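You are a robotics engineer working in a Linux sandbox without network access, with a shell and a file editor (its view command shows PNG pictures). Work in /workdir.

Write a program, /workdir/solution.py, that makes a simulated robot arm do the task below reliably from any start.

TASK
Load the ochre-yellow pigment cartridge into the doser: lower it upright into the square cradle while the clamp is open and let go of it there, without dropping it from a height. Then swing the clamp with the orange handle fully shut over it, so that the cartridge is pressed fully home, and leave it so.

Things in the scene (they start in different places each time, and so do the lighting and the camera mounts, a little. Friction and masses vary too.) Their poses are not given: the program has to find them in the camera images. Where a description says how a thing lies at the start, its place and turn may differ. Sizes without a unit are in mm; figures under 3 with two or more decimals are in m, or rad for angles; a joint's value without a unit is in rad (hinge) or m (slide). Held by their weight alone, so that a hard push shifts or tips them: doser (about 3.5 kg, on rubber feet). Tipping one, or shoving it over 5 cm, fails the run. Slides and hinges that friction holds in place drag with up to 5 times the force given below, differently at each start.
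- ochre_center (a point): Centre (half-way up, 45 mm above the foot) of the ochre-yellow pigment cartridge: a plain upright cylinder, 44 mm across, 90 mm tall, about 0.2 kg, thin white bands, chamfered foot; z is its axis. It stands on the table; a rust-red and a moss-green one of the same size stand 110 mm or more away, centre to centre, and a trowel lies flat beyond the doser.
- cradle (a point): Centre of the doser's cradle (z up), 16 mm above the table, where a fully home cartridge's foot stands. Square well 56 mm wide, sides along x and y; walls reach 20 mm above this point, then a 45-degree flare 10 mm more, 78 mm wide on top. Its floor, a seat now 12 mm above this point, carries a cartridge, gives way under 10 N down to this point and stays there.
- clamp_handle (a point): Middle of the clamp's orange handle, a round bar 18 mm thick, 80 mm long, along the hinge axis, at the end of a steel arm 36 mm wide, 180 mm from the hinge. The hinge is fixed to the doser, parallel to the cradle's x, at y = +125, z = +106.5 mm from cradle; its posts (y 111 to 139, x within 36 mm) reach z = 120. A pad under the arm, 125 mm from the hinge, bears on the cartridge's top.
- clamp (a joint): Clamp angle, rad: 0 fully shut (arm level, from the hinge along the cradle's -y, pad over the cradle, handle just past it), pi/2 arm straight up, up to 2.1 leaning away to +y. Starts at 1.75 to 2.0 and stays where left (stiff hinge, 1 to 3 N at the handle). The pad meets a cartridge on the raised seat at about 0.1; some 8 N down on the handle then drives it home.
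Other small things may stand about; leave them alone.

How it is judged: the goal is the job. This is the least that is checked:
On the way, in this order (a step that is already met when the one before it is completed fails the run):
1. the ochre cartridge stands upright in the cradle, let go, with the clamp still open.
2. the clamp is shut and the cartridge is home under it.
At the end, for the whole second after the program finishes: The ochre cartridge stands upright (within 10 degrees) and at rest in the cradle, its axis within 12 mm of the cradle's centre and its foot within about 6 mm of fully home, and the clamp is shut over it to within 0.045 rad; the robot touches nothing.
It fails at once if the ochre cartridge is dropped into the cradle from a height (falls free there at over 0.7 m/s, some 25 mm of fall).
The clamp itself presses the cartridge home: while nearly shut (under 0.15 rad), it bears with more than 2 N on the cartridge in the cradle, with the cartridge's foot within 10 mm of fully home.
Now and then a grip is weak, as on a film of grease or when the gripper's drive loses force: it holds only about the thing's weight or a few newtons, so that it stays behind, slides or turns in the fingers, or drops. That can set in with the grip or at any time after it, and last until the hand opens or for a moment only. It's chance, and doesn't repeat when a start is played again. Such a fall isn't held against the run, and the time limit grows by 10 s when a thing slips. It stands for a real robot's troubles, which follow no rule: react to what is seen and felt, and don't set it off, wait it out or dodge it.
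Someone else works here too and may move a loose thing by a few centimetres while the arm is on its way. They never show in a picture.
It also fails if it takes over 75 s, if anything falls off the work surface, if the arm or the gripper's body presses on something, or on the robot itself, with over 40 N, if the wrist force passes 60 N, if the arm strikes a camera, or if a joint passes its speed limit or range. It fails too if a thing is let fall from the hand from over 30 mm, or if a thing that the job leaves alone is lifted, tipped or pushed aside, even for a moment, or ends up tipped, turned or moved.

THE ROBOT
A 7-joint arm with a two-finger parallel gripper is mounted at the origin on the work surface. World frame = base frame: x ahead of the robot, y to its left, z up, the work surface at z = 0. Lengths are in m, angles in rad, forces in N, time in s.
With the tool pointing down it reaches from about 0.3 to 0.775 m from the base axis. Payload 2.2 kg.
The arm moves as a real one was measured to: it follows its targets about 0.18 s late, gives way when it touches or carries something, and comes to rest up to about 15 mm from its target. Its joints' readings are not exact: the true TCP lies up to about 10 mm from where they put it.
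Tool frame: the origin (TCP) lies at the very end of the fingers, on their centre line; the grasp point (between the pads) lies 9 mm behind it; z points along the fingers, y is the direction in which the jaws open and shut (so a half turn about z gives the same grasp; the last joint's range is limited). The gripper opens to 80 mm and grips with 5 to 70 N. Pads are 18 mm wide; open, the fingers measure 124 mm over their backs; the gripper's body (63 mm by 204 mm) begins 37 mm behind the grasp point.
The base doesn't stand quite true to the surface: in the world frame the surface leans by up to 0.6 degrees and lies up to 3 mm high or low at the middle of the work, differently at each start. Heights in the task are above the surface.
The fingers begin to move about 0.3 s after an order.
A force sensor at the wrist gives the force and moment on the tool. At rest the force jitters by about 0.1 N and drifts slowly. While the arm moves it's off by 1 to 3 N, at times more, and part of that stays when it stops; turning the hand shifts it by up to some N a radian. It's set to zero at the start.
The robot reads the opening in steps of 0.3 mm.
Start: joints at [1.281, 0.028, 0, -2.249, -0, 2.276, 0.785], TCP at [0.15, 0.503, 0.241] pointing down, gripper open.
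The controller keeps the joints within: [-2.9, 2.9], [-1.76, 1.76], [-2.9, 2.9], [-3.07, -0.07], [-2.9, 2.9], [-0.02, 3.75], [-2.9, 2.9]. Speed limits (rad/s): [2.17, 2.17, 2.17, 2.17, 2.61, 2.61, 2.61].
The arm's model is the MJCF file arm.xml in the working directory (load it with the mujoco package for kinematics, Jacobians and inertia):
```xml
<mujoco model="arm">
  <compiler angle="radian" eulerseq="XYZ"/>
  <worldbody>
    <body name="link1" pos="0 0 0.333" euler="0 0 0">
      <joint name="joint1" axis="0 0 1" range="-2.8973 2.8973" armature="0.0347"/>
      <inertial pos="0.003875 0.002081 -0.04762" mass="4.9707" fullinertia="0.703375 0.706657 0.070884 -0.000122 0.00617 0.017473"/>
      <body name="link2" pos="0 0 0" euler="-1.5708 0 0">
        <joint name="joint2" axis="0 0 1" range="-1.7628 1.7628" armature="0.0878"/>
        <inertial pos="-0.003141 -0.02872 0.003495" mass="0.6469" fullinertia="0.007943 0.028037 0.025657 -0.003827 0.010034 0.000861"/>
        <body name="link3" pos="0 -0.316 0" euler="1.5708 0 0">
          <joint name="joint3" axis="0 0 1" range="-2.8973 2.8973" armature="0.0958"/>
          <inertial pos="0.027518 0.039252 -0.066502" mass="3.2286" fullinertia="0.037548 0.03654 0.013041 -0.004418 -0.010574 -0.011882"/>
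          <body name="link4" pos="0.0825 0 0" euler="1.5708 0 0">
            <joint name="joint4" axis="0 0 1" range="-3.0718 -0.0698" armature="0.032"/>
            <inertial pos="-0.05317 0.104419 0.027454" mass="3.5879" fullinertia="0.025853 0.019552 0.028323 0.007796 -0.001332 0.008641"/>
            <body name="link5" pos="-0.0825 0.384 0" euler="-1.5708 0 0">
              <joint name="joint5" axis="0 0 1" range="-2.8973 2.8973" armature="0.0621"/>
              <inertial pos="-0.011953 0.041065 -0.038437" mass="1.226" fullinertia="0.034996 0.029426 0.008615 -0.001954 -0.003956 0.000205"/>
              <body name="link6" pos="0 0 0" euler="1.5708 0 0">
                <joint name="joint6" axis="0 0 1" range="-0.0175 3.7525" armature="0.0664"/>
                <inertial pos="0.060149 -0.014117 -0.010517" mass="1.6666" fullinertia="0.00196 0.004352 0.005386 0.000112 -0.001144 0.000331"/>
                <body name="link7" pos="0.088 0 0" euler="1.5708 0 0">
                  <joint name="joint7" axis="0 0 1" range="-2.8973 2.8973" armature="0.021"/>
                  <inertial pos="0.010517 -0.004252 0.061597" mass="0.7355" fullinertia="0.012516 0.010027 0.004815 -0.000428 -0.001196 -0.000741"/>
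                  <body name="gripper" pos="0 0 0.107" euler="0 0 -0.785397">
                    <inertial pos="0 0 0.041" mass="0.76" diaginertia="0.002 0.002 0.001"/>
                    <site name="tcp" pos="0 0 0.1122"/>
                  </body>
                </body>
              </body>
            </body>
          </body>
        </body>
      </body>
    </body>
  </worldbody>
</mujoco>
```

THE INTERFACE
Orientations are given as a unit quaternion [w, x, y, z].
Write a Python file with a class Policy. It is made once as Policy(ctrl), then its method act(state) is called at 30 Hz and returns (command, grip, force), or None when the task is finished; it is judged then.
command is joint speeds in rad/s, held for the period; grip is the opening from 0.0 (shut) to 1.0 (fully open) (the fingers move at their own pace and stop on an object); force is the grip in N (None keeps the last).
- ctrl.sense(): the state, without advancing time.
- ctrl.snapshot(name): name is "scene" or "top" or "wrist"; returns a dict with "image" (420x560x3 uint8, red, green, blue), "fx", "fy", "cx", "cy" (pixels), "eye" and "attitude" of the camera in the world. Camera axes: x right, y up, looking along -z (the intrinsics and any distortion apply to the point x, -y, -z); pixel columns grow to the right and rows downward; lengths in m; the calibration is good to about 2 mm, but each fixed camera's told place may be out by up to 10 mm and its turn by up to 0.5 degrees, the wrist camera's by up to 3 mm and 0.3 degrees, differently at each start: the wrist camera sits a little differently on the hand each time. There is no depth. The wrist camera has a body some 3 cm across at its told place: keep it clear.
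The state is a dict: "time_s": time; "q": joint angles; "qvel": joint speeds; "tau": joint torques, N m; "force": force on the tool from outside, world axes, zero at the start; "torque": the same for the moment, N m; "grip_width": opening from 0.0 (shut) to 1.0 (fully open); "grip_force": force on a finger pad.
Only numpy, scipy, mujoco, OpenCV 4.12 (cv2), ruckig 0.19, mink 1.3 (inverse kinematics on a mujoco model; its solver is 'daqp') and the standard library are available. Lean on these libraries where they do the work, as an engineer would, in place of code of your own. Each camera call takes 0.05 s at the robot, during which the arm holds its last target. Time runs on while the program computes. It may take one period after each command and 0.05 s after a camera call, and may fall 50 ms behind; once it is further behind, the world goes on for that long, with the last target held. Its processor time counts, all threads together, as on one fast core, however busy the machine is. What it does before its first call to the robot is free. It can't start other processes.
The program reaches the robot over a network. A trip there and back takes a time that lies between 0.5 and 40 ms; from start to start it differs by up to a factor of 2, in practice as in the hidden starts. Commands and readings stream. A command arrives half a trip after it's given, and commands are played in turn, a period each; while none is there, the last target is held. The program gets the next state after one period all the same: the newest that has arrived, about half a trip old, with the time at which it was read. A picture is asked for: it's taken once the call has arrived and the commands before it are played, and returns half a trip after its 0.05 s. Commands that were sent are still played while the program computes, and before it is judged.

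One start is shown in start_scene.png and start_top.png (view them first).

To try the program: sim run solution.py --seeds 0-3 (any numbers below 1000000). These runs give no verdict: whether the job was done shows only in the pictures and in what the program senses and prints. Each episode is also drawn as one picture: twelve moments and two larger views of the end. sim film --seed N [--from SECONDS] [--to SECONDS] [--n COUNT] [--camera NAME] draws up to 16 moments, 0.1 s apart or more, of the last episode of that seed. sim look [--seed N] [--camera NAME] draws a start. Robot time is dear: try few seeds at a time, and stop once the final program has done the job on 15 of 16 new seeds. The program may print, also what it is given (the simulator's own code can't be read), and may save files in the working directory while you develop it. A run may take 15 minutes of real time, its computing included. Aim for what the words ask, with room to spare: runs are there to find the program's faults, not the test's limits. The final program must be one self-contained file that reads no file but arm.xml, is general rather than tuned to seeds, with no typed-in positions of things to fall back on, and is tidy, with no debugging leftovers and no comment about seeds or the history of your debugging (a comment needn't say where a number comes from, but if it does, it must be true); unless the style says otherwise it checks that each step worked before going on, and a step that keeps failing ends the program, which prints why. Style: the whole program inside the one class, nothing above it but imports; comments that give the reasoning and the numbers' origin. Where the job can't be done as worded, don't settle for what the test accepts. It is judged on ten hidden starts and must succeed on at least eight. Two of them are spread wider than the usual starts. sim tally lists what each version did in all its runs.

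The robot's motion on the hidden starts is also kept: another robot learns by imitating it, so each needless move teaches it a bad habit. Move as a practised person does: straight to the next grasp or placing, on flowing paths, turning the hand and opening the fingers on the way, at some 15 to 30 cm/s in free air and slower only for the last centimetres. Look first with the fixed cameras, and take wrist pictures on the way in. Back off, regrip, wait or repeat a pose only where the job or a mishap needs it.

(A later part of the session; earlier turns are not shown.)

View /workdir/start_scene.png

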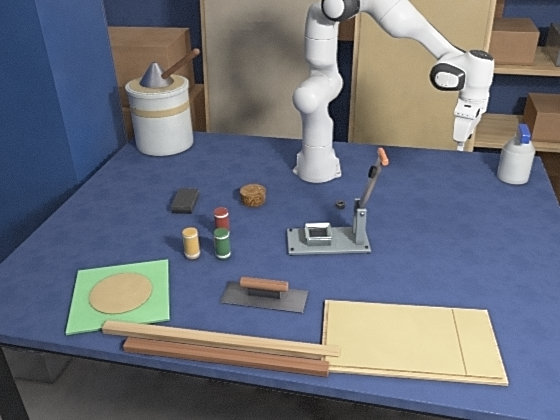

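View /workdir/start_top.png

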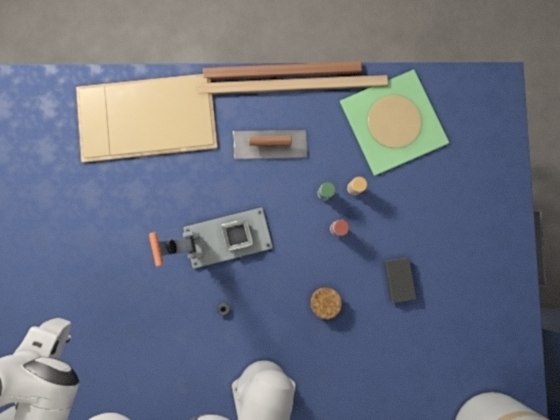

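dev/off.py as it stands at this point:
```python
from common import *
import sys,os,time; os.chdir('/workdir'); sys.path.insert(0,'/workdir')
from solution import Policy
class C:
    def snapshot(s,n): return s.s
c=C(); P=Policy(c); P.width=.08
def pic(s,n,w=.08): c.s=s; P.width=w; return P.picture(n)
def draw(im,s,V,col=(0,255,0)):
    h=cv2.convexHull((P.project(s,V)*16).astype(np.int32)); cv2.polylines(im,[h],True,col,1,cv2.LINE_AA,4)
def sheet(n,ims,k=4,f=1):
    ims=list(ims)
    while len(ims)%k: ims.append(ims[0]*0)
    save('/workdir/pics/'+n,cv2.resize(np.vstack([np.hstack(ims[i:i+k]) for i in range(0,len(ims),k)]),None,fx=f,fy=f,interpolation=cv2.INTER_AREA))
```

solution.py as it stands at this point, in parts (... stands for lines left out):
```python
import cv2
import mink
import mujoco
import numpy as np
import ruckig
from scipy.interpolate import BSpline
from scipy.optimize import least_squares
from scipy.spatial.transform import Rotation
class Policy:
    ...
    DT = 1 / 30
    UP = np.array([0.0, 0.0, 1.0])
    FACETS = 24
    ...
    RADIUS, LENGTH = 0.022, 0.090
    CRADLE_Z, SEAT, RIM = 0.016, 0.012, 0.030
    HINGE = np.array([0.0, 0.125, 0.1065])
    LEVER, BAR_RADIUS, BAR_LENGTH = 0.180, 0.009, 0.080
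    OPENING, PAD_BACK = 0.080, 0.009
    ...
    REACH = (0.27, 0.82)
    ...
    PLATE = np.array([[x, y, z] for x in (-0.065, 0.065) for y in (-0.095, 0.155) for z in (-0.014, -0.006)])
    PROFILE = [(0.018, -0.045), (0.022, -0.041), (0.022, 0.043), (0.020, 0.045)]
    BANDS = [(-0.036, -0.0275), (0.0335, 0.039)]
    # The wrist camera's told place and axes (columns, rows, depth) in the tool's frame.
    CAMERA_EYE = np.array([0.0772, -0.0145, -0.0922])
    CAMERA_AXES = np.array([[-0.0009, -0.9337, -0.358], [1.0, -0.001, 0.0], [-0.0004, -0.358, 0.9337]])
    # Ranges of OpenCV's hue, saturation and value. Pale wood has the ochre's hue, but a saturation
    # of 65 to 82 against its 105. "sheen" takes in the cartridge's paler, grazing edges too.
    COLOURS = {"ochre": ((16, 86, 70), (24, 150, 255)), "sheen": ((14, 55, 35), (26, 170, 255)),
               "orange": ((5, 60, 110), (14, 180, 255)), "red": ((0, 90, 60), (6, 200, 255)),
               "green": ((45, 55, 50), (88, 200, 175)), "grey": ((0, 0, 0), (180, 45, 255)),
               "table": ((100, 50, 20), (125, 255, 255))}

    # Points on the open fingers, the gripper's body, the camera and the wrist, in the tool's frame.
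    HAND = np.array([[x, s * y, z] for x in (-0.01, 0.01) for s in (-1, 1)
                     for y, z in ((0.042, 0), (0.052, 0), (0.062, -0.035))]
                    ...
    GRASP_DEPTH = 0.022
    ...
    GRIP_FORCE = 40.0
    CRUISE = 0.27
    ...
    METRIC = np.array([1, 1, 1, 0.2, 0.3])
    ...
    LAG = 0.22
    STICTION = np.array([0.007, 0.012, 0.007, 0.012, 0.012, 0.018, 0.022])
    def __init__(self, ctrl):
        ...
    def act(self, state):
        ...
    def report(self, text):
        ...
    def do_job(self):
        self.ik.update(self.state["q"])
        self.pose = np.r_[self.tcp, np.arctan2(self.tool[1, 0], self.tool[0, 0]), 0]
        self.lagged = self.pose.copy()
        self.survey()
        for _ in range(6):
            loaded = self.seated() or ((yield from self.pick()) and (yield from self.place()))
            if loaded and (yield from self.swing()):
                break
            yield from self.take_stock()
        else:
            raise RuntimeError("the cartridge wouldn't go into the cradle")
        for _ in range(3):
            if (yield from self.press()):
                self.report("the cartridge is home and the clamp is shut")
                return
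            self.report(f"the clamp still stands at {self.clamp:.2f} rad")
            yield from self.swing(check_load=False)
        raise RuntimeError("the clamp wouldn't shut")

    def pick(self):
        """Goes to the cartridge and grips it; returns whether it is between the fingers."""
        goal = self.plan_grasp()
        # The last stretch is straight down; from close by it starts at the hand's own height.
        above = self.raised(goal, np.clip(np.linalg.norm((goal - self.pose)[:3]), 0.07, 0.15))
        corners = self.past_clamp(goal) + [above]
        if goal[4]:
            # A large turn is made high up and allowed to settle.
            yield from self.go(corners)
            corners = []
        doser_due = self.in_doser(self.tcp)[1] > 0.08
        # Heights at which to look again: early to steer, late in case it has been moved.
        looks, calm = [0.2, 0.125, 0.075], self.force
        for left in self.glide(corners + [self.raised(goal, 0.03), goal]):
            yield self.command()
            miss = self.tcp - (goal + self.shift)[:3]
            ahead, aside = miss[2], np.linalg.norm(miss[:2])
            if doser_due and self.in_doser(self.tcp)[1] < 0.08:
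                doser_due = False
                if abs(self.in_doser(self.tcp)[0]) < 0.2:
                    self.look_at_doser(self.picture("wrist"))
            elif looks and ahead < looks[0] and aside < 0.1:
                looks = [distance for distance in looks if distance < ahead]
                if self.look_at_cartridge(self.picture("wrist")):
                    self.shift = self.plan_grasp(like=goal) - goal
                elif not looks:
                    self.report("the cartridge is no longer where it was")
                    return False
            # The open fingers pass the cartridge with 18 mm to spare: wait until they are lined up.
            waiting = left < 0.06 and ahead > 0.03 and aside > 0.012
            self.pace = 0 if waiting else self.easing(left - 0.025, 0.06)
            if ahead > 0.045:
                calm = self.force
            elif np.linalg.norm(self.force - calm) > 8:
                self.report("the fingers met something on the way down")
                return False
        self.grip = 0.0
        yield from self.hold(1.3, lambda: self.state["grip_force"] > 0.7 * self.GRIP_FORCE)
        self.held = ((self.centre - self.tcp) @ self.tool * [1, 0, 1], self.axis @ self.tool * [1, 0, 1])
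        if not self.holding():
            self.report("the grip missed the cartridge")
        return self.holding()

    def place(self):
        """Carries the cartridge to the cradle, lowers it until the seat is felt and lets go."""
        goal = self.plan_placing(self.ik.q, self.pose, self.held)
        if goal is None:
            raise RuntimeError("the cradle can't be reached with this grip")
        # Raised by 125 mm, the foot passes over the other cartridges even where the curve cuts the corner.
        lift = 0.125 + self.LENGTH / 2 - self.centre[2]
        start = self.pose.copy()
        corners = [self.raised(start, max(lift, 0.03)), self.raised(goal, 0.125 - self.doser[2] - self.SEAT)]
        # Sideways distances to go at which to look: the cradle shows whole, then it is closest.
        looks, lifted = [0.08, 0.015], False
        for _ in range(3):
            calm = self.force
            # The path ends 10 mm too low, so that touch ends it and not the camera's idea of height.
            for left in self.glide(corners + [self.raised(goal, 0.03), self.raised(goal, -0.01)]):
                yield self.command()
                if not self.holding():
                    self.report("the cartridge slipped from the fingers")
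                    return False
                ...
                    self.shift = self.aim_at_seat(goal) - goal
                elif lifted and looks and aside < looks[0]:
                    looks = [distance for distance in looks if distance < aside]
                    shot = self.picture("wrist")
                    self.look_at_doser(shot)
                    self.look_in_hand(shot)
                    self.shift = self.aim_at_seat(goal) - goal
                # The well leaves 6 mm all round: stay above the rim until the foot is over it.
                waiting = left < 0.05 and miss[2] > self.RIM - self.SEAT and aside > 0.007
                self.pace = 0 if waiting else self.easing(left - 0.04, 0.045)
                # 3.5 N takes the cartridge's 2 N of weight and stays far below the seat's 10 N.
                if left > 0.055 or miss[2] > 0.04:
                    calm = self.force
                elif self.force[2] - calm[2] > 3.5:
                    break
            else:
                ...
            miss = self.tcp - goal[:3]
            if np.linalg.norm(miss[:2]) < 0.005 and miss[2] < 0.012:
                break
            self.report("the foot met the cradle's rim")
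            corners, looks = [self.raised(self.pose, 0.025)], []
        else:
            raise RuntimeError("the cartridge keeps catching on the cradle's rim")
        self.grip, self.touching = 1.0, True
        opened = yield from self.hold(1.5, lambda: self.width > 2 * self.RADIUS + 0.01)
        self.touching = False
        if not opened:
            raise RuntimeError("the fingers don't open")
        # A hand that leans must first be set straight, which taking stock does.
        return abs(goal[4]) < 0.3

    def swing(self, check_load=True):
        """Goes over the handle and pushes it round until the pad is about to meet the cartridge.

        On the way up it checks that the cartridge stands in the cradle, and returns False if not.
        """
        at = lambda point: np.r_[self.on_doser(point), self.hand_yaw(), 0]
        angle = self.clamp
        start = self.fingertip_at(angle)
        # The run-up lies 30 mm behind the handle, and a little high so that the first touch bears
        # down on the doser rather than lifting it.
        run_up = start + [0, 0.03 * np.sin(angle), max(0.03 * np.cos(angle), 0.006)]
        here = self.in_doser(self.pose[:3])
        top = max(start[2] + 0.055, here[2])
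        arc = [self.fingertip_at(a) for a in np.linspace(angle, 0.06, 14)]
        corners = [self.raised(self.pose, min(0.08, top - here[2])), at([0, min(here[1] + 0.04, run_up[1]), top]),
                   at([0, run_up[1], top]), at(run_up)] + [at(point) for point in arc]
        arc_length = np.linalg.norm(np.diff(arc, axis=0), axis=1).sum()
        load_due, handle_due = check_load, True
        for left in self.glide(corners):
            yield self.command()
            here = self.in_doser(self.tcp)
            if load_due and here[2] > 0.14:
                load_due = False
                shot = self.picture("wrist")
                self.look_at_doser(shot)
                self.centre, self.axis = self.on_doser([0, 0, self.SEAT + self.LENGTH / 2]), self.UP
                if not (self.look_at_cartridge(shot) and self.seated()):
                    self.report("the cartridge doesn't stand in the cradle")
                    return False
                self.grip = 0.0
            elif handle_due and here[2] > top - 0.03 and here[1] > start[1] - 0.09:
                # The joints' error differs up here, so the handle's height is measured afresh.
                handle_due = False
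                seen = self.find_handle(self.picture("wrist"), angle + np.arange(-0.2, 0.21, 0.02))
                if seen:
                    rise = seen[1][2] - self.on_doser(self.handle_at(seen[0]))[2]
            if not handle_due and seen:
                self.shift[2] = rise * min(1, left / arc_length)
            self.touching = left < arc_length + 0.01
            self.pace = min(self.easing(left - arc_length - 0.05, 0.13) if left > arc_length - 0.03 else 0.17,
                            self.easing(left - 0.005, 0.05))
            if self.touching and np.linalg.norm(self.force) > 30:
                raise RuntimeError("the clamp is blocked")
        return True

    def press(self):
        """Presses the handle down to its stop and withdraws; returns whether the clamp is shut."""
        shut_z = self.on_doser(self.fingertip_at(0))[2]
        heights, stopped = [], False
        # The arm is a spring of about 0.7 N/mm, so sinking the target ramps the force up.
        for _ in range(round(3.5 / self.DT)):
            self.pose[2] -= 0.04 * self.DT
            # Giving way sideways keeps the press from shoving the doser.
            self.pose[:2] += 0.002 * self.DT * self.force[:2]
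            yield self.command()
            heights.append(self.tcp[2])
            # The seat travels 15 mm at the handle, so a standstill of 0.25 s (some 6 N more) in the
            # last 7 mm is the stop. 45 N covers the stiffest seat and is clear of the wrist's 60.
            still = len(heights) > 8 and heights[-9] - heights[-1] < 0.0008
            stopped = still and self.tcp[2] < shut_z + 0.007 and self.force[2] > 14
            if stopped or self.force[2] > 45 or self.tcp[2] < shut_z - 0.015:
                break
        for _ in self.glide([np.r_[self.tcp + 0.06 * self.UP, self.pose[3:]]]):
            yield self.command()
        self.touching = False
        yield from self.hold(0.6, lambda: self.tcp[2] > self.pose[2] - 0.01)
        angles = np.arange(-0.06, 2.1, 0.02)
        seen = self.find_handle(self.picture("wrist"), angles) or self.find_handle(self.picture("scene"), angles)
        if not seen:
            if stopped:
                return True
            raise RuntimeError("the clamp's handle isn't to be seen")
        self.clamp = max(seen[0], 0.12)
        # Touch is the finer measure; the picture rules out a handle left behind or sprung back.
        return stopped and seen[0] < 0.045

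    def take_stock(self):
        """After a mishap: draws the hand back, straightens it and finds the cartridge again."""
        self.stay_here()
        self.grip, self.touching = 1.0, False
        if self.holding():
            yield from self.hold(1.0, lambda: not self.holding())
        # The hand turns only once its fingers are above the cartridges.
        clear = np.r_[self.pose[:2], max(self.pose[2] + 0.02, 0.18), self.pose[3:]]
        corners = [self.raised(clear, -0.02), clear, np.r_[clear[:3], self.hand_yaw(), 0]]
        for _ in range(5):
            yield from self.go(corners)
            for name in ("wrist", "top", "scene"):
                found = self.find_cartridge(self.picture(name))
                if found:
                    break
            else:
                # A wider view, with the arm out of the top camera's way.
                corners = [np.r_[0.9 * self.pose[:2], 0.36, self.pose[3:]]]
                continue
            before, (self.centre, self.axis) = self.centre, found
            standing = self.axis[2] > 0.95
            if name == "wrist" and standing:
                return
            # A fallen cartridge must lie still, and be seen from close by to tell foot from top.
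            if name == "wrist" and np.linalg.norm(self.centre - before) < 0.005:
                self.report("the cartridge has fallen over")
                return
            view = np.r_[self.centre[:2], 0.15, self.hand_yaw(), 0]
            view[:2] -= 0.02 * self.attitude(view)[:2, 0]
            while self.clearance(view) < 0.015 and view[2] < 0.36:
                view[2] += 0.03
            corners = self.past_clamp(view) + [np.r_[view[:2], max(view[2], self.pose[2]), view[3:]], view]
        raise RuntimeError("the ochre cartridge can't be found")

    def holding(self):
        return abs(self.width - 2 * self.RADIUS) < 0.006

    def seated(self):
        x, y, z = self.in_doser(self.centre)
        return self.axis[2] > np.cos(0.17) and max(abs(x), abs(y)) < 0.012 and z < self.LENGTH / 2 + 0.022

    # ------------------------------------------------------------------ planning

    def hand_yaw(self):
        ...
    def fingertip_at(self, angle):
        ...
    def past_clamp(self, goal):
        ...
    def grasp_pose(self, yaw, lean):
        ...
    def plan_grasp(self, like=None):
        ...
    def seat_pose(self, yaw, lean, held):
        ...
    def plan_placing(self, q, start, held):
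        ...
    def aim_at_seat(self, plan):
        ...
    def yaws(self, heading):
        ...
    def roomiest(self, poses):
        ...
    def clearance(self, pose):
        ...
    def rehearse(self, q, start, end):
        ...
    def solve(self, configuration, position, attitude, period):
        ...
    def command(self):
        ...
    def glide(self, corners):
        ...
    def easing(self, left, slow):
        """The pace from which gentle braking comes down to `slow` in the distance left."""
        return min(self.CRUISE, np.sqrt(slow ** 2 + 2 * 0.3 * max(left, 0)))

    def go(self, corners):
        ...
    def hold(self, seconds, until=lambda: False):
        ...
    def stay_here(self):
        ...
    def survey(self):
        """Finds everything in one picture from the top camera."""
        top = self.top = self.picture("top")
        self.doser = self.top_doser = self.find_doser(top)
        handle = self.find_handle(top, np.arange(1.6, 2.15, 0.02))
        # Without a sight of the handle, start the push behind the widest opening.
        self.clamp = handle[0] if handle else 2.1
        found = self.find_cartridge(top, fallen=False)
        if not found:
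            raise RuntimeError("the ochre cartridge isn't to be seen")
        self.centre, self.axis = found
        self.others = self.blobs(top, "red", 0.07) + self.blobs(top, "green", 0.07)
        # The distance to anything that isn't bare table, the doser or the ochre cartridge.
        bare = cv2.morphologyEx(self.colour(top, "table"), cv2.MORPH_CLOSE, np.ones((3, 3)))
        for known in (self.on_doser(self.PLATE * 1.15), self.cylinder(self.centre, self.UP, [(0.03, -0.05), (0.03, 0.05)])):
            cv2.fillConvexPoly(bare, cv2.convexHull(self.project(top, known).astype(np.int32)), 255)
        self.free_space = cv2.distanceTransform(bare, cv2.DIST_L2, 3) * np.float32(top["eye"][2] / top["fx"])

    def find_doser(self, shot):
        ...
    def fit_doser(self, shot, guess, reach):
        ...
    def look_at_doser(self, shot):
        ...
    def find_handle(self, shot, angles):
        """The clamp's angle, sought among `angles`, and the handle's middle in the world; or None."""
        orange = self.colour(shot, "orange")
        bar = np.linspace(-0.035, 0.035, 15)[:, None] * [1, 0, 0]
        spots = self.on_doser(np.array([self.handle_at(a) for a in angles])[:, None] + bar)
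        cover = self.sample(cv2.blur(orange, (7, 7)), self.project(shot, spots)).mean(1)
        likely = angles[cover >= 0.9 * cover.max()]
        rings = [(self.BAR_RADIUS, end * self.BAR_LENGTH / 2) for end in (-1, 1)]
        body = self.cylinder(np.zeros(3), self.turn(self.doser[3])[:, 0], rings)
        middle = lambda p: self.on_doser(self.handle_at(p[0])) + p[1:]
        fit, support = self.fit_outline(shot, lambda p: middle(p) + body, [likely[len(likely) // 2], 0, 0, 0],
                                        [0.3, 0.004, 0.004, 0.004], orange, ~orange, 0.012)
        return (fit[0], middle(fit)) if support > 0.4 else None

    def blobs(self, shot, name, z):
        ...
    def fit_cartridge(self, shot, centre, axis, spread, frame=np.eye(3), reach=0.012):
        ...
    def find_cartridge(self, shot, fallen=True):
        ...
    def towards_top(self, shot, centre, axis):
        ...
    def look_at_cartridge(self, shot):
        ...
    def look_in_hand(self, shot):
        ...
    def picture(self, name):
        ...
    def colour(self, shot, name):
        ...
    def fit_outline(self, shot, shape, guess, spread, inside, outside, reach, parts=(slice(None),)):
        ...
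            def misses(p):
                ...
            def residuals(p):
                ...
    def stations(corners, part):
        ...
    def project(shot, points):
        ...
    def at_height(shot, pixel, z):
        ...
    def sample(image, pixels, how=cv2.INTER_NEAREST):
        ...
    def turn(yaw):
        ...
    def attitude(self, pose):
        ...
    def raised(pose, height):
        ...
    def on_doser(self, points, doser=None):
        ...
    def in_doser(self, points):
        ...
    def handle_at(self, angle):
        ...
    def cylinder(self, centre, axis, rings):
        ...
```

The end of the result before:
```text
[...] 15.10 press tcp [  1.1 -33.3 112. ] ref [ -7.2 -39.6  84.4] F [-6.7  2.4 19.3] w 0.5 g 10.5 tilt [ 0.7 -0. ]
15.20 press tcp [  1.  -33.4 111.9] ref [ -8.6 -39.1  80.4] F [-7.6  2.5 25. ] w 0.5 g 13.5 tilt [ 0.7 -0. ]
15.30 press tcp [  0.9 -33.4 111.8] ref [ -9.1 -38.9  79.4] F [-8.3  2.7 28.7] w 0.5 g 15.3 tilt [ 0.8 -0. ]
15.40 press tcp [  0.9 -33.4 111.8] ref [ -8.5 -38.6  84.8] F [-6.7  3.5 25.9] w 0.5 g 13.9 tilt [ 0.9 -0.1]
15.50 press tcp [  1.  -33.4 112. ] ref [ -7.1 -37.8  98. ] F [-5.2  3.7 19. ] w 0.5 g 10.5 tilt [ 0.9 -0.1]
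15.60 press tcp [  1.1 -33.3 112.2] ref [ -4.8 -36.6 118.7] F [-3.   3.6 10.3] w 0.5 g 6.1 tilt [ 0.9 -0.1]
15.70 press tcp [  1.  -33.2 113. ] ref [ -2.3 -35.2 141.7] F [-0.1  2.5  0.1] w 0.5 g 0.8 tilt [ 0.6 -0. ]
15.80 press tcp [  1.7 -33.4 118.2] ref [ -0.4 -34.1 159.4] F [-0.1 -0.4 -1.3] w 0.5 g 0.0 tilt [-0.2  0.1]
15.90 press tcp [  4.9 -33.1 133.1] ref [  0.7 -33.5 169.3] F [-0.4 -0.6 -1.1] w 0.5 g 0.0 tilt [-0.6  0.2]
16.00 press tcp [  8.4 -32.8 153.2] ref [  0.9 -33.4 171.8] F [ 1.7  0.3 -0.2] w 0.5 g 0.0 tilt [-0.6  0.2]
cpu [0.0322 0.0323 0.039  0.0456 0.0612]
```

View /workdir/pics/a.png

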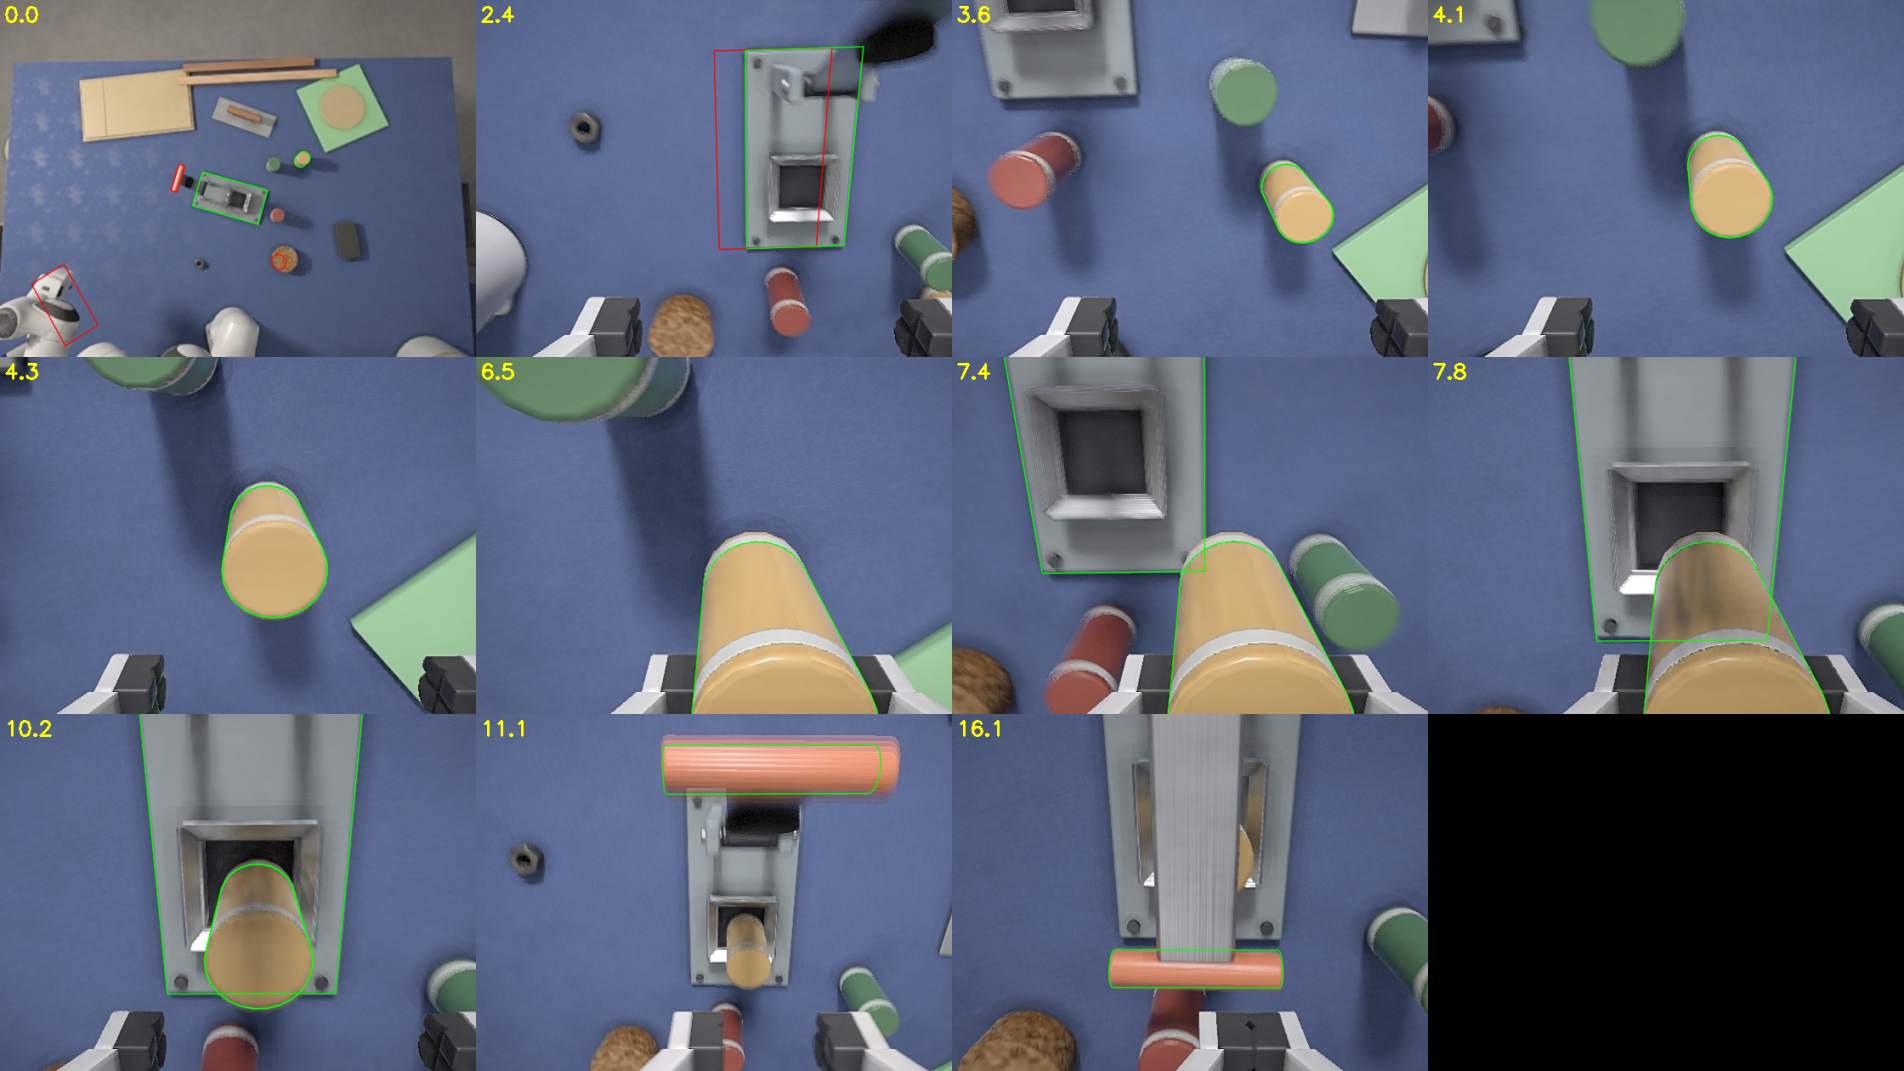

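```bash
cd /workdir; python - <<'E'
s=open('solution.py').read()
def rep(a,b):
    global s
    assert s.count(a)==1,(s.count(a),a); s=s.replace(a,b)
a=s.index("            elif handle_due and"); b=s.index("            self.touching = left < arc_length")
s=s[:a]+s[b:]
rep("        load_due, handle_due = check_load, True\n","")
rep('''            here = self.in_doser(self.tcp)
            if load_due and here[2] > 0.14:
                load_due = False
''','''            # From 40 mm above its top, the cartridge and the plate's near edge are both in view.
            if check_load and self.in_doser(self.tcp)[2] > self.SEAT + self.LENGTH + 0.04:
                check_load = False
''')
rep("max(0.03 * np.cos(angle), 0.006)","max(0.03 * np.cos(angle), 0.011)")
rep('''            if self.touching and np.linalg.norm(self.force) > 30:''','''            # The stiffest hinge drags with 15 N.
            if np.linalg.norm(self.force) > 30:''')
# handle: angle only
rep('''"""The clamp's angle, sought among `angles`, and the handle's middle in the world; or None."""''','''"""The clamp's angle, sought among `angles`, or None if the handle isn't seen."""''')
rep('''        middle = lambda p: self.on_doser(self.handle_at(p[0])) + p[1:]
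        fit, support = self.fit_outline(shot, lambda p: middle(p) + body, [likely[len(likely) // 2], 0, 0, 0],
                                        [0.3, 0.004, 0.004, 0.004], orange, ~orange, 0.012)
        return (fit[0], middle(fit)) if support > 0.4 else None''','''        # Besides the angle, a few mm of offset take up the error in the doser's place.
        fit, support = self.fit_outline(shot, lambda p: self.on_doser(self.handle_at(p[0])) + p[1:] + body,
                                        [likely[len(likely) // 2], 0, 0, 0], [0.3, 0.004, 0.004, 0.004],
                                        orange, ~orange, 0.012)
        return fit[0] if support > 0.3 else None''')
rep('''        handle = self.find_handle(top, np.arange(1.6, 2.15, 0.02))
        # Without a sight of the handle, start the push behind the widest opening.
        self.clamp = handle[0] if handle else 2.1
''','''        self.clamp = self.find_handle(top, np.arange(1.6, 2.15, 0.02))
        if self.clamp is None:
            # Then the push starts behind the clamp's widest opening.
            self.clamp = 2.1
''')
a=s.index("        angles = np.arange(-0.06"); b=s.index("    def take_stock")
s=s[:a]+'''        for name in ("wrist", "scene"):
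            angle = self.find_handle(self.picture(name), np.arange(-0.06, 2.1, 0.02))
            if angle is not None:
                self.clamp = max(angle, 0.12)
                # Touch is the finer measure; the picture rules out a handle left behind or sprung back.
                return stopped and angle < 0.045
        raise RuntimeError("the clamp's handle isn't to be seen")

'''+s[b:]
rep('''            self.report(f"the clamp still stands at {self.clamp:.2f} rad")''','''            self.report("the clamp isn't shut yet")''')
rep('"orange": ((5, 60, 110), (14, 180, 255))','"orange": ((4, 55, 100), (14, 180, 255))')
rep('''                return False
        self.grip = 0.0
        yield from self.hold(1.3, lambda: self.state["grip_force"] > 0.7 * self.GRIP_FORCE)
        self.held = ((self.centre - self.tcp) @ self.tool * [1, 0, 1], self.axis @ self.tool * [1, 0, 1])
        if not self.holding():
            self.report("the grip missed the cartridge")
        return self.holding()
''','''                return False
            # The fingers need 0.65 s to reach the cartridge, by when the arm has arrived.
            if left < 0.015 and not waiting:
                self.grip = 0.0
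        if not (yield from self.hold(1.0, self.firm)) and self.holding():
            self.report("the grip is weak; gripping afresh")
            yield from self.let_go()
            self.grip = 0.0
            yield from self.hold(1.2, self.firm)
        if not self.holding():
            self.report("the grip missed the cartridge")
            return False
        # The jaws centre the cartridge between them.
        self.held = ((self.centre - self.tcp) @ self.tool * [1, 0, 1], self.axis @ self.tool * [1, 0, 1])
        return True
''')
rep('''        looks, lifted = [0.08, 0.015], False
''','''        looks, lifted = [0.08, 0.015], False
        gripped, weak_for = self.held[0], 0
''')
rep('''                # The well leaves 6 mm all round: stay above the rim until the foot is over it.
                waiting = left < 0.05 and miss[2] > self.RIM - self.SEAT and aside > 0.007
''','''                # A grip that gives way over the pick-up place is renewed there; further on,
                # the cradle is the nearest safe place to set the cartridge down.
                weak_for = 0 if self.firm() else weak_for + self.DT
                failing = weak_for > 0.2 or np.linalg.norm(self.held[0] - gripped) > 0.01
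                if failing and np.linalg.norm((self.tcp - start[:3])[:2]) < 0.04 < aside:
                    self.report("the cartridge is slipping; setting it down again")
                    yield from self.set_down(start)
                    return False
                # The flare takes a foot that is 17 mm off: stay above the rim until well within that.
                waiting = left < 0.05 and miss[2] > self.RIM - self.SEAT and aside > 0.01
''')
rep('''        self.grip, self.touching = 1.0, True
        opened = yield from self.hold(1.5, lambda: self.width > 2 * self.RADIUS + 0.01)
        self.touching = False
        if not opened:
            raise RuntimeError("the fingers don't open")
        # A hand that leans must first be set straight, which taking stock does.
        return abs(goal[4]) < 0.3
''','''        yield from self.let_go()
        # A hand that leans must first be set straight, which taking stock does.
        return abs(goal[4]) < 0.3

    def set_down(self, pose):
        """Takes the cartridge back to where it was gripped, stopping early if its foot lands first."""
        self.stay_here()
        yield from self.hold(self.LAG)
        self.stay_here()
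        calm = self.force
        for _ in self.glide([np.r_[pose[:2], self.pose[2], pose[3:]], self.raised(pose, 0.02), pose]):
            self.pace = 0.08
            yield self.command()
            if self.force[2] - calm[2] > 6:
                self.stay_here()
                break
        else:
            yield from self.hold(self.LAG)
        yield from self.let_go()

    def let_go(self):
        self.grip, self.touching = 1.0, True
        if not (yield from self.hold(1.5, lambda: self.width > 2 * self.RADIUS + 0.01)):
            raise RuntimeError("the fingers don't open")
        self.touching = False
''')
rep('''        if self.holding():
            yield from self.hold(1.0, lambda: not self.holding())
''','''        if self.holding():
            yield from self.let_go()
''')
rep('''    def seated(self):''','''    def firm(self):
        return self.state["grip_force"] > 0.6 * self.GRIP_FORCE

    def seated(self):''')
rep("2 * 0.3 * max(left, 0)","2 * 0.22 * max(left, 0)")
open('solution.py','w').write(s)
E
mkdir -p looks; for s in $(seq 100 169); do p=$(sim look --seed $s --camera top | awk '{print $2}'); mv $p looks/$s.png; done
cat > dev/t7.py <<'E'
from off import *
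base=pickle.load(open(sorted(glob.glob('data/p0*'))[1],'rb'))['top']
sup=[];o=P.fit_outline
def fo(*a,**k):
    r=o(*a,**k); sup.append((sys._getframe(1).f_code.co_name[-3:],round(r[1],2))); return r
P.fit_outline=fo
ims=[]
for f in sorted(glob.glob('looks/*.png')):
    c.s=dict(base,image=np.ascontiguousarray(cv2.imread(f)[...,::-1])); sup.clear()
    try: P.survey()
    except RuntimeError as e: print(f,e,sup); continue
    s=P.top; g=lambda p:s['hsv'][tuple(P.project(s,p).round().astype(int)[::-1])]
    print(f[6:9],P.doser.round(2),round(P.clamp,2),P.centre[:2].round(2),len(P.others),'och',g(P.centre+[0,0,.04]),'han',g(P.on_doser(P.handle_at(P.clamp))),'pl',g(P.on_doser([0,.07,0])),' '.join('%s%.2f'%x for x in sup if x[1]>.3))
    im=s['image'].copy(); draw(im,s,P.on_doser(P.PLATE)); draw(im,s,P.cylinder(P.centre,P.UP,[(.03,0)])); [draw(im,s,P.cylinder(x,P.UP,[(.03,0)]),(255,0,255)) for x in P.others]; ims.append(im[120:310,110:420])
sheet('a.png',ims[:42],6,1)
E
cd dev; python t7.py
```

View /workdir/pics/a.png

```text
100 [ 0.57 -0.05  0.02 -0.26] 1.98 [ 0.6  -0.24] 1 och [ 18 115 209] han [  9 115 228] pl [105   3 150] ser0.91 dle0.91 dge1.00
101 [0.51 0.01 0.02 0.03] 1.89 [ 0.53 -0.26] 2 och [ 18 124 214] han [  9  95 255] pl [  0   0 167] ser0.94 dle0.89 dge1.00
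102 [ 0.48  0.16  0.02 -0.11] 1.86 [ 0.53 -0.21] 1 och [ 18 118 214] han [  8 104 250] pl [ 60   5 158] ser0.84 dle0.70 dge0.96
103 [ 0.54 -0.04  0.02  0.22] 1.98 [ 0.39 -0.31] 2 och [ 18 117 209] han [  9  97 254] pl [ 17  14 124] ser0.94 dle0.79 dge1.00
104 [ 0.5   0.1   0.02 -0.24] 1.81 [ 0.61 -0.15] 2 och [ 18 124 201] han [  9 104 245] pl [ 60   3 148] ser0.90 dle0.86 dge0.88
105 [ 0.49  0.1   0.02 -0.02] 1.91 [ 0.47 -0.4 ] 2 och [ 19 120 202] han [  8 108 240] pl [ 75   6 163] ser0.92 dle0.65 dge1.00 dge0.42
106 [ 0.46 -0.06  0.02  0.  ] 1.83 [ 0.65 -0.26] 2 och [ 19 117 210] han [  8 114 229] pl [ 90   8 135] ser0.94 dle0.82 dge0.86 dge0.40
107 [ 0.55 -0.06  0.02  0.14] 1.96 [ 0.55 -0.28] 1 och [ 18 110 220] han [ 10 113 251] pl [ 70   6 127] ser0.92 dle0.91 dge1.00 dge0.37
108 [ 0.59 -0.01  0.02 -0.13] 1.79 [ 0.51 -0.21] 3 och [ 19 114 205] han [ 10 103 235] pl [107  11 159] ser0.94 dle0.73 dge0.93 dge0.37
109 [ 0.52  0.05  0.02 -0.13] 1.73 [ 0.53 -0.23] 2 och [ 18 120 214] han [  9  91 255] pl [105   6 158] ser0.94 dle0.72 dge0.92
110 [ 0.49 -0.06  0.02 -0.  ] 1.96 [ 0.65 -0.19] 2 och [ 18 120 214] han [  9 101 250] pl [ 20   5 155] ser0.96 dle0.82 dge0.94
111 [0.46 0.09 0.02 0.1 ] 1.84 [ 0.44 -0.43] 2 och [ 18 125 200] han [  8 101 243] pl [ 60   5 160] ser0.89 dle0.54 dge1.00
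112 [ 0.53  0.07  0.02 -0.31] 1.82 [ 0.61 -0.22] 2 och [ 18 123 219] han [  9 109 250] pl [ 40   6 126] ser0.89 dle0.74 dge0.96
113 [ 0.51 -0.12  0.02  0.06] 1.8 [ 0.54 -0.37] 2 och [ 19 120 199] han [  8 106 229] pl [ 90   7 154] ser0.92 dle0.64 dge1.00
114 [ 0.66 -0.12  0.02  0.09] 1.89 [ 0.52 -0.34] 2 och [ 19 124 194] han [  8 111 234] pl [ 60   4 117] ser0.93 dle0.89 dge0.94 dge0.35
115 [0.48 0.03 0.02 0.2 ] 1.88 [ 0.57 -0.47] 2 och [ 19 122 203] han [  7  92 241] pl [ 90   5 150] ser0.91 dle0.56 dge0.99
116 [0.49 0.17 0.02 0.29] 1.82 [ 0.69 -0.29] 2 och [ 18 113 205] han [  8 112 224] pl [  0   0 152] ser0.89 dle0.96 dge0.61
117 [ 0.47  0.04  0.02 -0.09] 1.78 [ 0.5  -0.23] 3 och [ 18 119 207] han [ 10 104 245] pl [ 60   3 155] ser0.91 dle0.69 dge1.00
118 [ 0.59 -0.    0.02 -0.15] 1.99 [ 0.57 -0.33] 2 och [ 18 121 208] han [ 10 115 244] pl [ 30   3 165] ser0.95 dle0.76 dge1.00 dge0.42
119 [ 0.58 -0.09  0.02 -0.22] 1.82 [ 0.45 -0.11] 2 och [ 19 117 223] han [  9 126 227] pl [ 85  11 143] ser0.86 dle0.98 dge1.00 dge0.35
120 [0.44 0.08 0.02 0.1 ] 1.75 [ 0.6  -0.14] 2 och [ 18 122 211] han [  9 102 240] pl [150   5 151] ser0.89 dle0.62 dge0.86
121 [0.45 0.04 0.02 0.06] 1.82 [ 0.56 -0.31] 1 och [ 18 117 203] han [  8 102 248] pl [ 90   4 143] ser0.91 dle0.61 dge1.00
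122 [ 0.51  0.01  0.02 -0.16] 1.81 [ 0.52 -0.38] 1 och [ 18 116 204] han [  7 101 240] pl [ 99  11 162] ser0.92 dle0.62 dge1.00
123 [ 0.51  0.06  0.02 -0.2 ] 1.84 [ 0.54 -0.15] 2 och [ 18 119 217] han [  8 108 240] pl [  0   0 126] ser0.93 dle0.72 dge0.86
124 [0.58 0.11 0.02 0.15] 1.86 [ 0.64 -0.26] 2 och [ 19 122 214] han [  9 101 246] pl [ 60   4 130] ser0.89 dle0.67 dge0.86 dge0.39
125 [ 0.59  0.08  0.02 -0.18] 1.77 [ 0.52 -0.27] 2 och [ 18 116 200] han [  9 106 235] pl [  0   0 154] ser0.90 dle0.77 dge0.91
126 [0.55 0.03 0.02 0.29] 1.99 [ 0.72 -0.16] 2 och [ 18 120 217] han [  9 102 248] pl [ 20   5 155] ser0.31 ser0.93 dle0.94 dge0.96
127 [0.52 0.08 0.02 0.23] 1.87 [ 0.52 -0.22] 2 och [ 18 117 210] han [  9 118 212] pl [  0   3 153] ser0.51 ser0.94 dle0.97 dge0.81
128 [ 0.52  0.13  0.02 -0.06] 1.95 [ 0.48 -0.25] 1 och [ 18 107 213] han [  9 112 239] pl [100   6 128] ser0.89 dle0.68 dge1.00
129 [ 0.45 -0.09  0.02  0.25] 1.91 [ 0.45 -0.29] 2 och [ 18 121 203] han [  8 102 225] pl [ 95  10 153] ser0.92 dle0.44 dge1.00
130 [ 0.41  0.1   0.02 -0.08] 1.82 [ 0.49 -0.2 ] 2 och [ 18 120 210] han [ 10  78 255] pl [ 50   5 166] ser0.90 dle0.60 dge1.00 dge0.37
131 [ 0.45  0.05  0.02 -0.23] 1.77 [ 0.48 -0.14] 3 och [ 18 122 222] han [ 10  99 251] pl [ 18   8 168] ser0.91 dle0.61 dge1.00
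132 [0.55 0.12 0.02 0.25] 1.79 [ 0.56 -0.3 ] 2 och [ 18 123 206] han [  9 107 245] pl [ 10  11 138] ser0.90 dle0.76 dge0.96
133 [0.42 0.06 0.02 0.05] 1.83 [ 0.49 -0.18] 3 och [ 18 122 203] han [  7 103 233] pl [  0   0 160] ser0.84 dle0.49 dge1.00
134 [ 0.63 -0.06  0.02  0.17] 1.75 [ 0.46 -0.16] 2 och [ 18 110 201] han [  9  99 250] pl [ 30   4 145] ser0.93 dle0.73 dge1.00 dge0.40
135 [0.52 0.09 0.02 0.3 ] 1.81 [ 0.45 -0.35] 3 och [ 18 118 203] han [  7 117 216] pl [120   8 151] ser0.89 dle0.86 dge0.92
136 [ 0.51 -0.04  0.02 -0.08] 1.77 [ 0.57 -0.21] 2 och [ 18 120 218] han [ 10 112 251] pl [ 50   6 131] ser0.95 dle0.92 dge1.00
137 [ 0.61 -0.12  0.02  0.09] 1.96 [ 0.56 -0.37] 2 och [ 18 121 208] han [  9 108 229] pl [ 50   5 144] ser0.93 dle0.91 dge0.87
138 [ 0.6  -0.01  0.02  0.27] 1.98 [ 0.55 -0.27] 1 och [ 18 112 203] han [  7 104 223] pl [120   2 153] ser0.89 dle0.55 dge1.00
139 [ 0.54 -0.01  0.02 -0.29] 1.79 [ 0.39 -0.22] 2 och [ 18 116 216] han [  9 107 242] pl [60  5 99] ser0.92 dle0.91 dge1.00
140 [ 0.56  0.06  0.02 -0.18] 1.84 [ 0.41 -0.12] 2 och [ 18 120 208] han [  8 101 242] pl [  0   0 138] ser0.90 dle0.59 dge1.00 dge0.31
141 [ 0.56 -0.07  0.02 -0.2 ] 2.04 [ 0.41 -0.26] 2 och [ 18 122 201] han [ 10 110 235] pl [  0   0 139] ser0.93 dle0.85 dge1.00
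142 [0.54 0.05 0.02 0.28] 2.01 [ 0.58 -0.11] 2 och [ 18 124 201] han [ 10 108 232] pl [ 30   5 102] ser0.89 dle0.80 dge0.90
143 [0.46 0.09 0.02 0.1 ] 1.97 [ 0.51 -0.36] 2 och [ 18 112 221] han [  9 106 255] pl [150   4 131] ser0.89 dle0.91 dge1.00
144 [ 0.45  0.07  0.02 -0.24] 1.83 [ 0.56 -0.26] 1 och [ 18 121 208] han [  9  98 253] pl [ 20   5 144] ser0.91 dle0.74 dge0.89
145 [ 0.57  0.08  0.02 -0.17] 1.94 [ 0.47 -0.21] 2 och [ 19 119 207] han [  9 111 226] pl [ 30   2 158] ser0.91 dle0.59 dge0.96 dge0.37
146 [ 0.5   0.02  0.02 -0.11] 1.82 [ 0.49 -0.21] 2 och [ 19 118 205] han [ 10  90 237] pl [ 90   5 158] ser0.94 dle0.61 dge1.00
147 [ 0.49 -0.04  0.02  0.04] 1.83 [ 0.55 -0.3 ] 2 och [ 19 118 198] han [ 10 114 219] pl [100   7 113] ser0.91 dle0.87 dge0.86
148 [0.48 0.11 0.02 0.12] 1.98 [ 0.44 -0.4 ] 2 och [ 19 123 208] han [  9 119 225] pl [ 30   5 108] ser0.33 ser0.94 dle0.70 dge1.00 dge0.41
149 [ 0.56 -0.09  0.02  0.12] 1.84 [ 0.34 -0.3 ] 2 och [ 18 124 201] han [  9 123 220] pl [ 15   3 154] ser0.95 dle0.94 dge0.97
150 [ 0.55 -0.04  0.02 -0.13] 1.82 [ 0.46 -0.4 ] 2 och [ 18 119 210] han [  8 107 240] pl [150   2 155] ser0.92 dle0.84 dge1.00
151 [ 0.48 -0.1   0.02  0.07] 1.71 [ 0.66 -0.22] 1 och [ 18 114 217] han [  8 117 236] pl [ 60   2 119] ser0.46 ser0.81 dle0.90 dge1.00
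152 [ 0.47 -0.09  0.02  0.04] 1.94 [ 0.46 -0.35] 1 och [ 18 117 222] han [ 10 105 255] pl [ 24   8 161] ser0.95 dle0.91 dge1.00
153 [0.45 0.11 0.02 0.19] 1.76 [ 0.52 -0.29] 2 och [ 18 119 197] han [  7 117 222] pl [105   3 148] ser0.90 dle0.86 dge0.84
154 [ 0.41  0.13  0.02 -0.2 ] 1.98 [ 0.52 -0.3 ] 2 och [ 19 117 218] han [  9 114 249] pl [120   2 128] ser0.91 dle0.78 dge1.00 dge0.37
155 [0.56 0.03 0.02 0.07] 1.91 [ 0.51 -0.21] 2 och [ 18 122 216] han [  9 117 244] pl [100   7 117] ser0.94 dle0.86 dge0.91
156 [ 0.51 -0.16  0.02 -0.24] 1.83 [ 0.63 -0.21] 2 och [ 18 121 211] han [  9 108 246] pl [  0   0 157] ser0.93 dle0.84 dge0.90
157 [ 0.55  0.11  0.02 -0.2 ] 1.83 [ 0.55 -0.22] 1 och [ 18 120 204] han [  9 125 233] pl [ 60   6 133] ser0.90 dle0.96 dge1.00
158 [0.47 0.04 0.02 0.05] 1.78 [ 0.54 -0.13] 1 och [ 18 116 208] han [  8 105 224] pl [ 98   8 123] ser0.91 dle0.56 dge0.90
159 [ 0.57  0.04  0.02 -0.13] 1.94 [ 0.48 -0.28] 2 och [ 18 116 218] han [  8 120 235] pl [ 45   4 125] ser0.79 dle0.76 dge0.90
160 [0.63 0.08 0.02 0.05] 1.73 [ 0.6  -0.28] 3 och [ 18 121 219] han [ 10 122 246] pl [ 30   6 132] ser0.90 dle0.76 dge1.00
161 [ 0.56  0.07  0.02 -0.14] 1.89 [ 0.53 -0.25] 2 och [ 19 121 207] han [ 10 116 235] pl [ 72  10 127] ser0.89 dle0.66 dge1.00
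162 [ 0.55 -0.06  0.02  0.15] 1.78 [ 0.45 -0.31] 2 och [ 18 122 209] han [  8 109 236] pl [ 60   2 122] ser0.31 ser0.95 dle0.89 dge0.96
163 [ 0.64 -0.05  0.02  0.2 ] 1.94 [ 0.53 -0.27] 1 och [ 18 119 220] han [  9  97 255] pl [ 10   5 157] ser0.95 dle0.82 dge1.00
164 [ 0.47  0.    0.02 -0.22] 1.97 [ 0.49 -0.41] 3 och [ 19 121 201] han [  8  97 237] pl [ 73  12 153] ser0.96 dle0.68 dge0.95
165 [0.49 0.06 0.02 0.23] 1.9 [ 0.44 -0.1 ] 2 och [ 18 110 214] han [  9  85 253] pl [ 90   4 145] ser0.92 dle0.74 dge1.00
166 [ 0.42  0.09  0.02 -0.2 ] 1.85 [ 0.62 -0.16] 2 och [ 18 121 210] han [  8 116 220] pl [ 90   2 115] ser0.90 dle0.70 dge0.77
167 [ 0.52  0.09  0.02 -0.21] 1.81 [ 0.54 -0.17] 1 och [ 19 118 209] han [ 10 108 241] pl [105   4 120] ser0.88 dle0.80 dge0.98
168 [ 0.49 -0.    0.02  0.16] 1.95 [ 0.57 -0.16] 2 och [ 18 124 181] han [ 10 116 251] pl [ 45   5 109] ser0.86 dle0.94 dge0.94
169 [0.57 0.09 0.02 0.11] 1.79 [ 0.49 -0.27] 2 och [ 18 120 212] han [  7  91 227] pl [143   8 124] ser0.88 dle0.48 dge0.98
```

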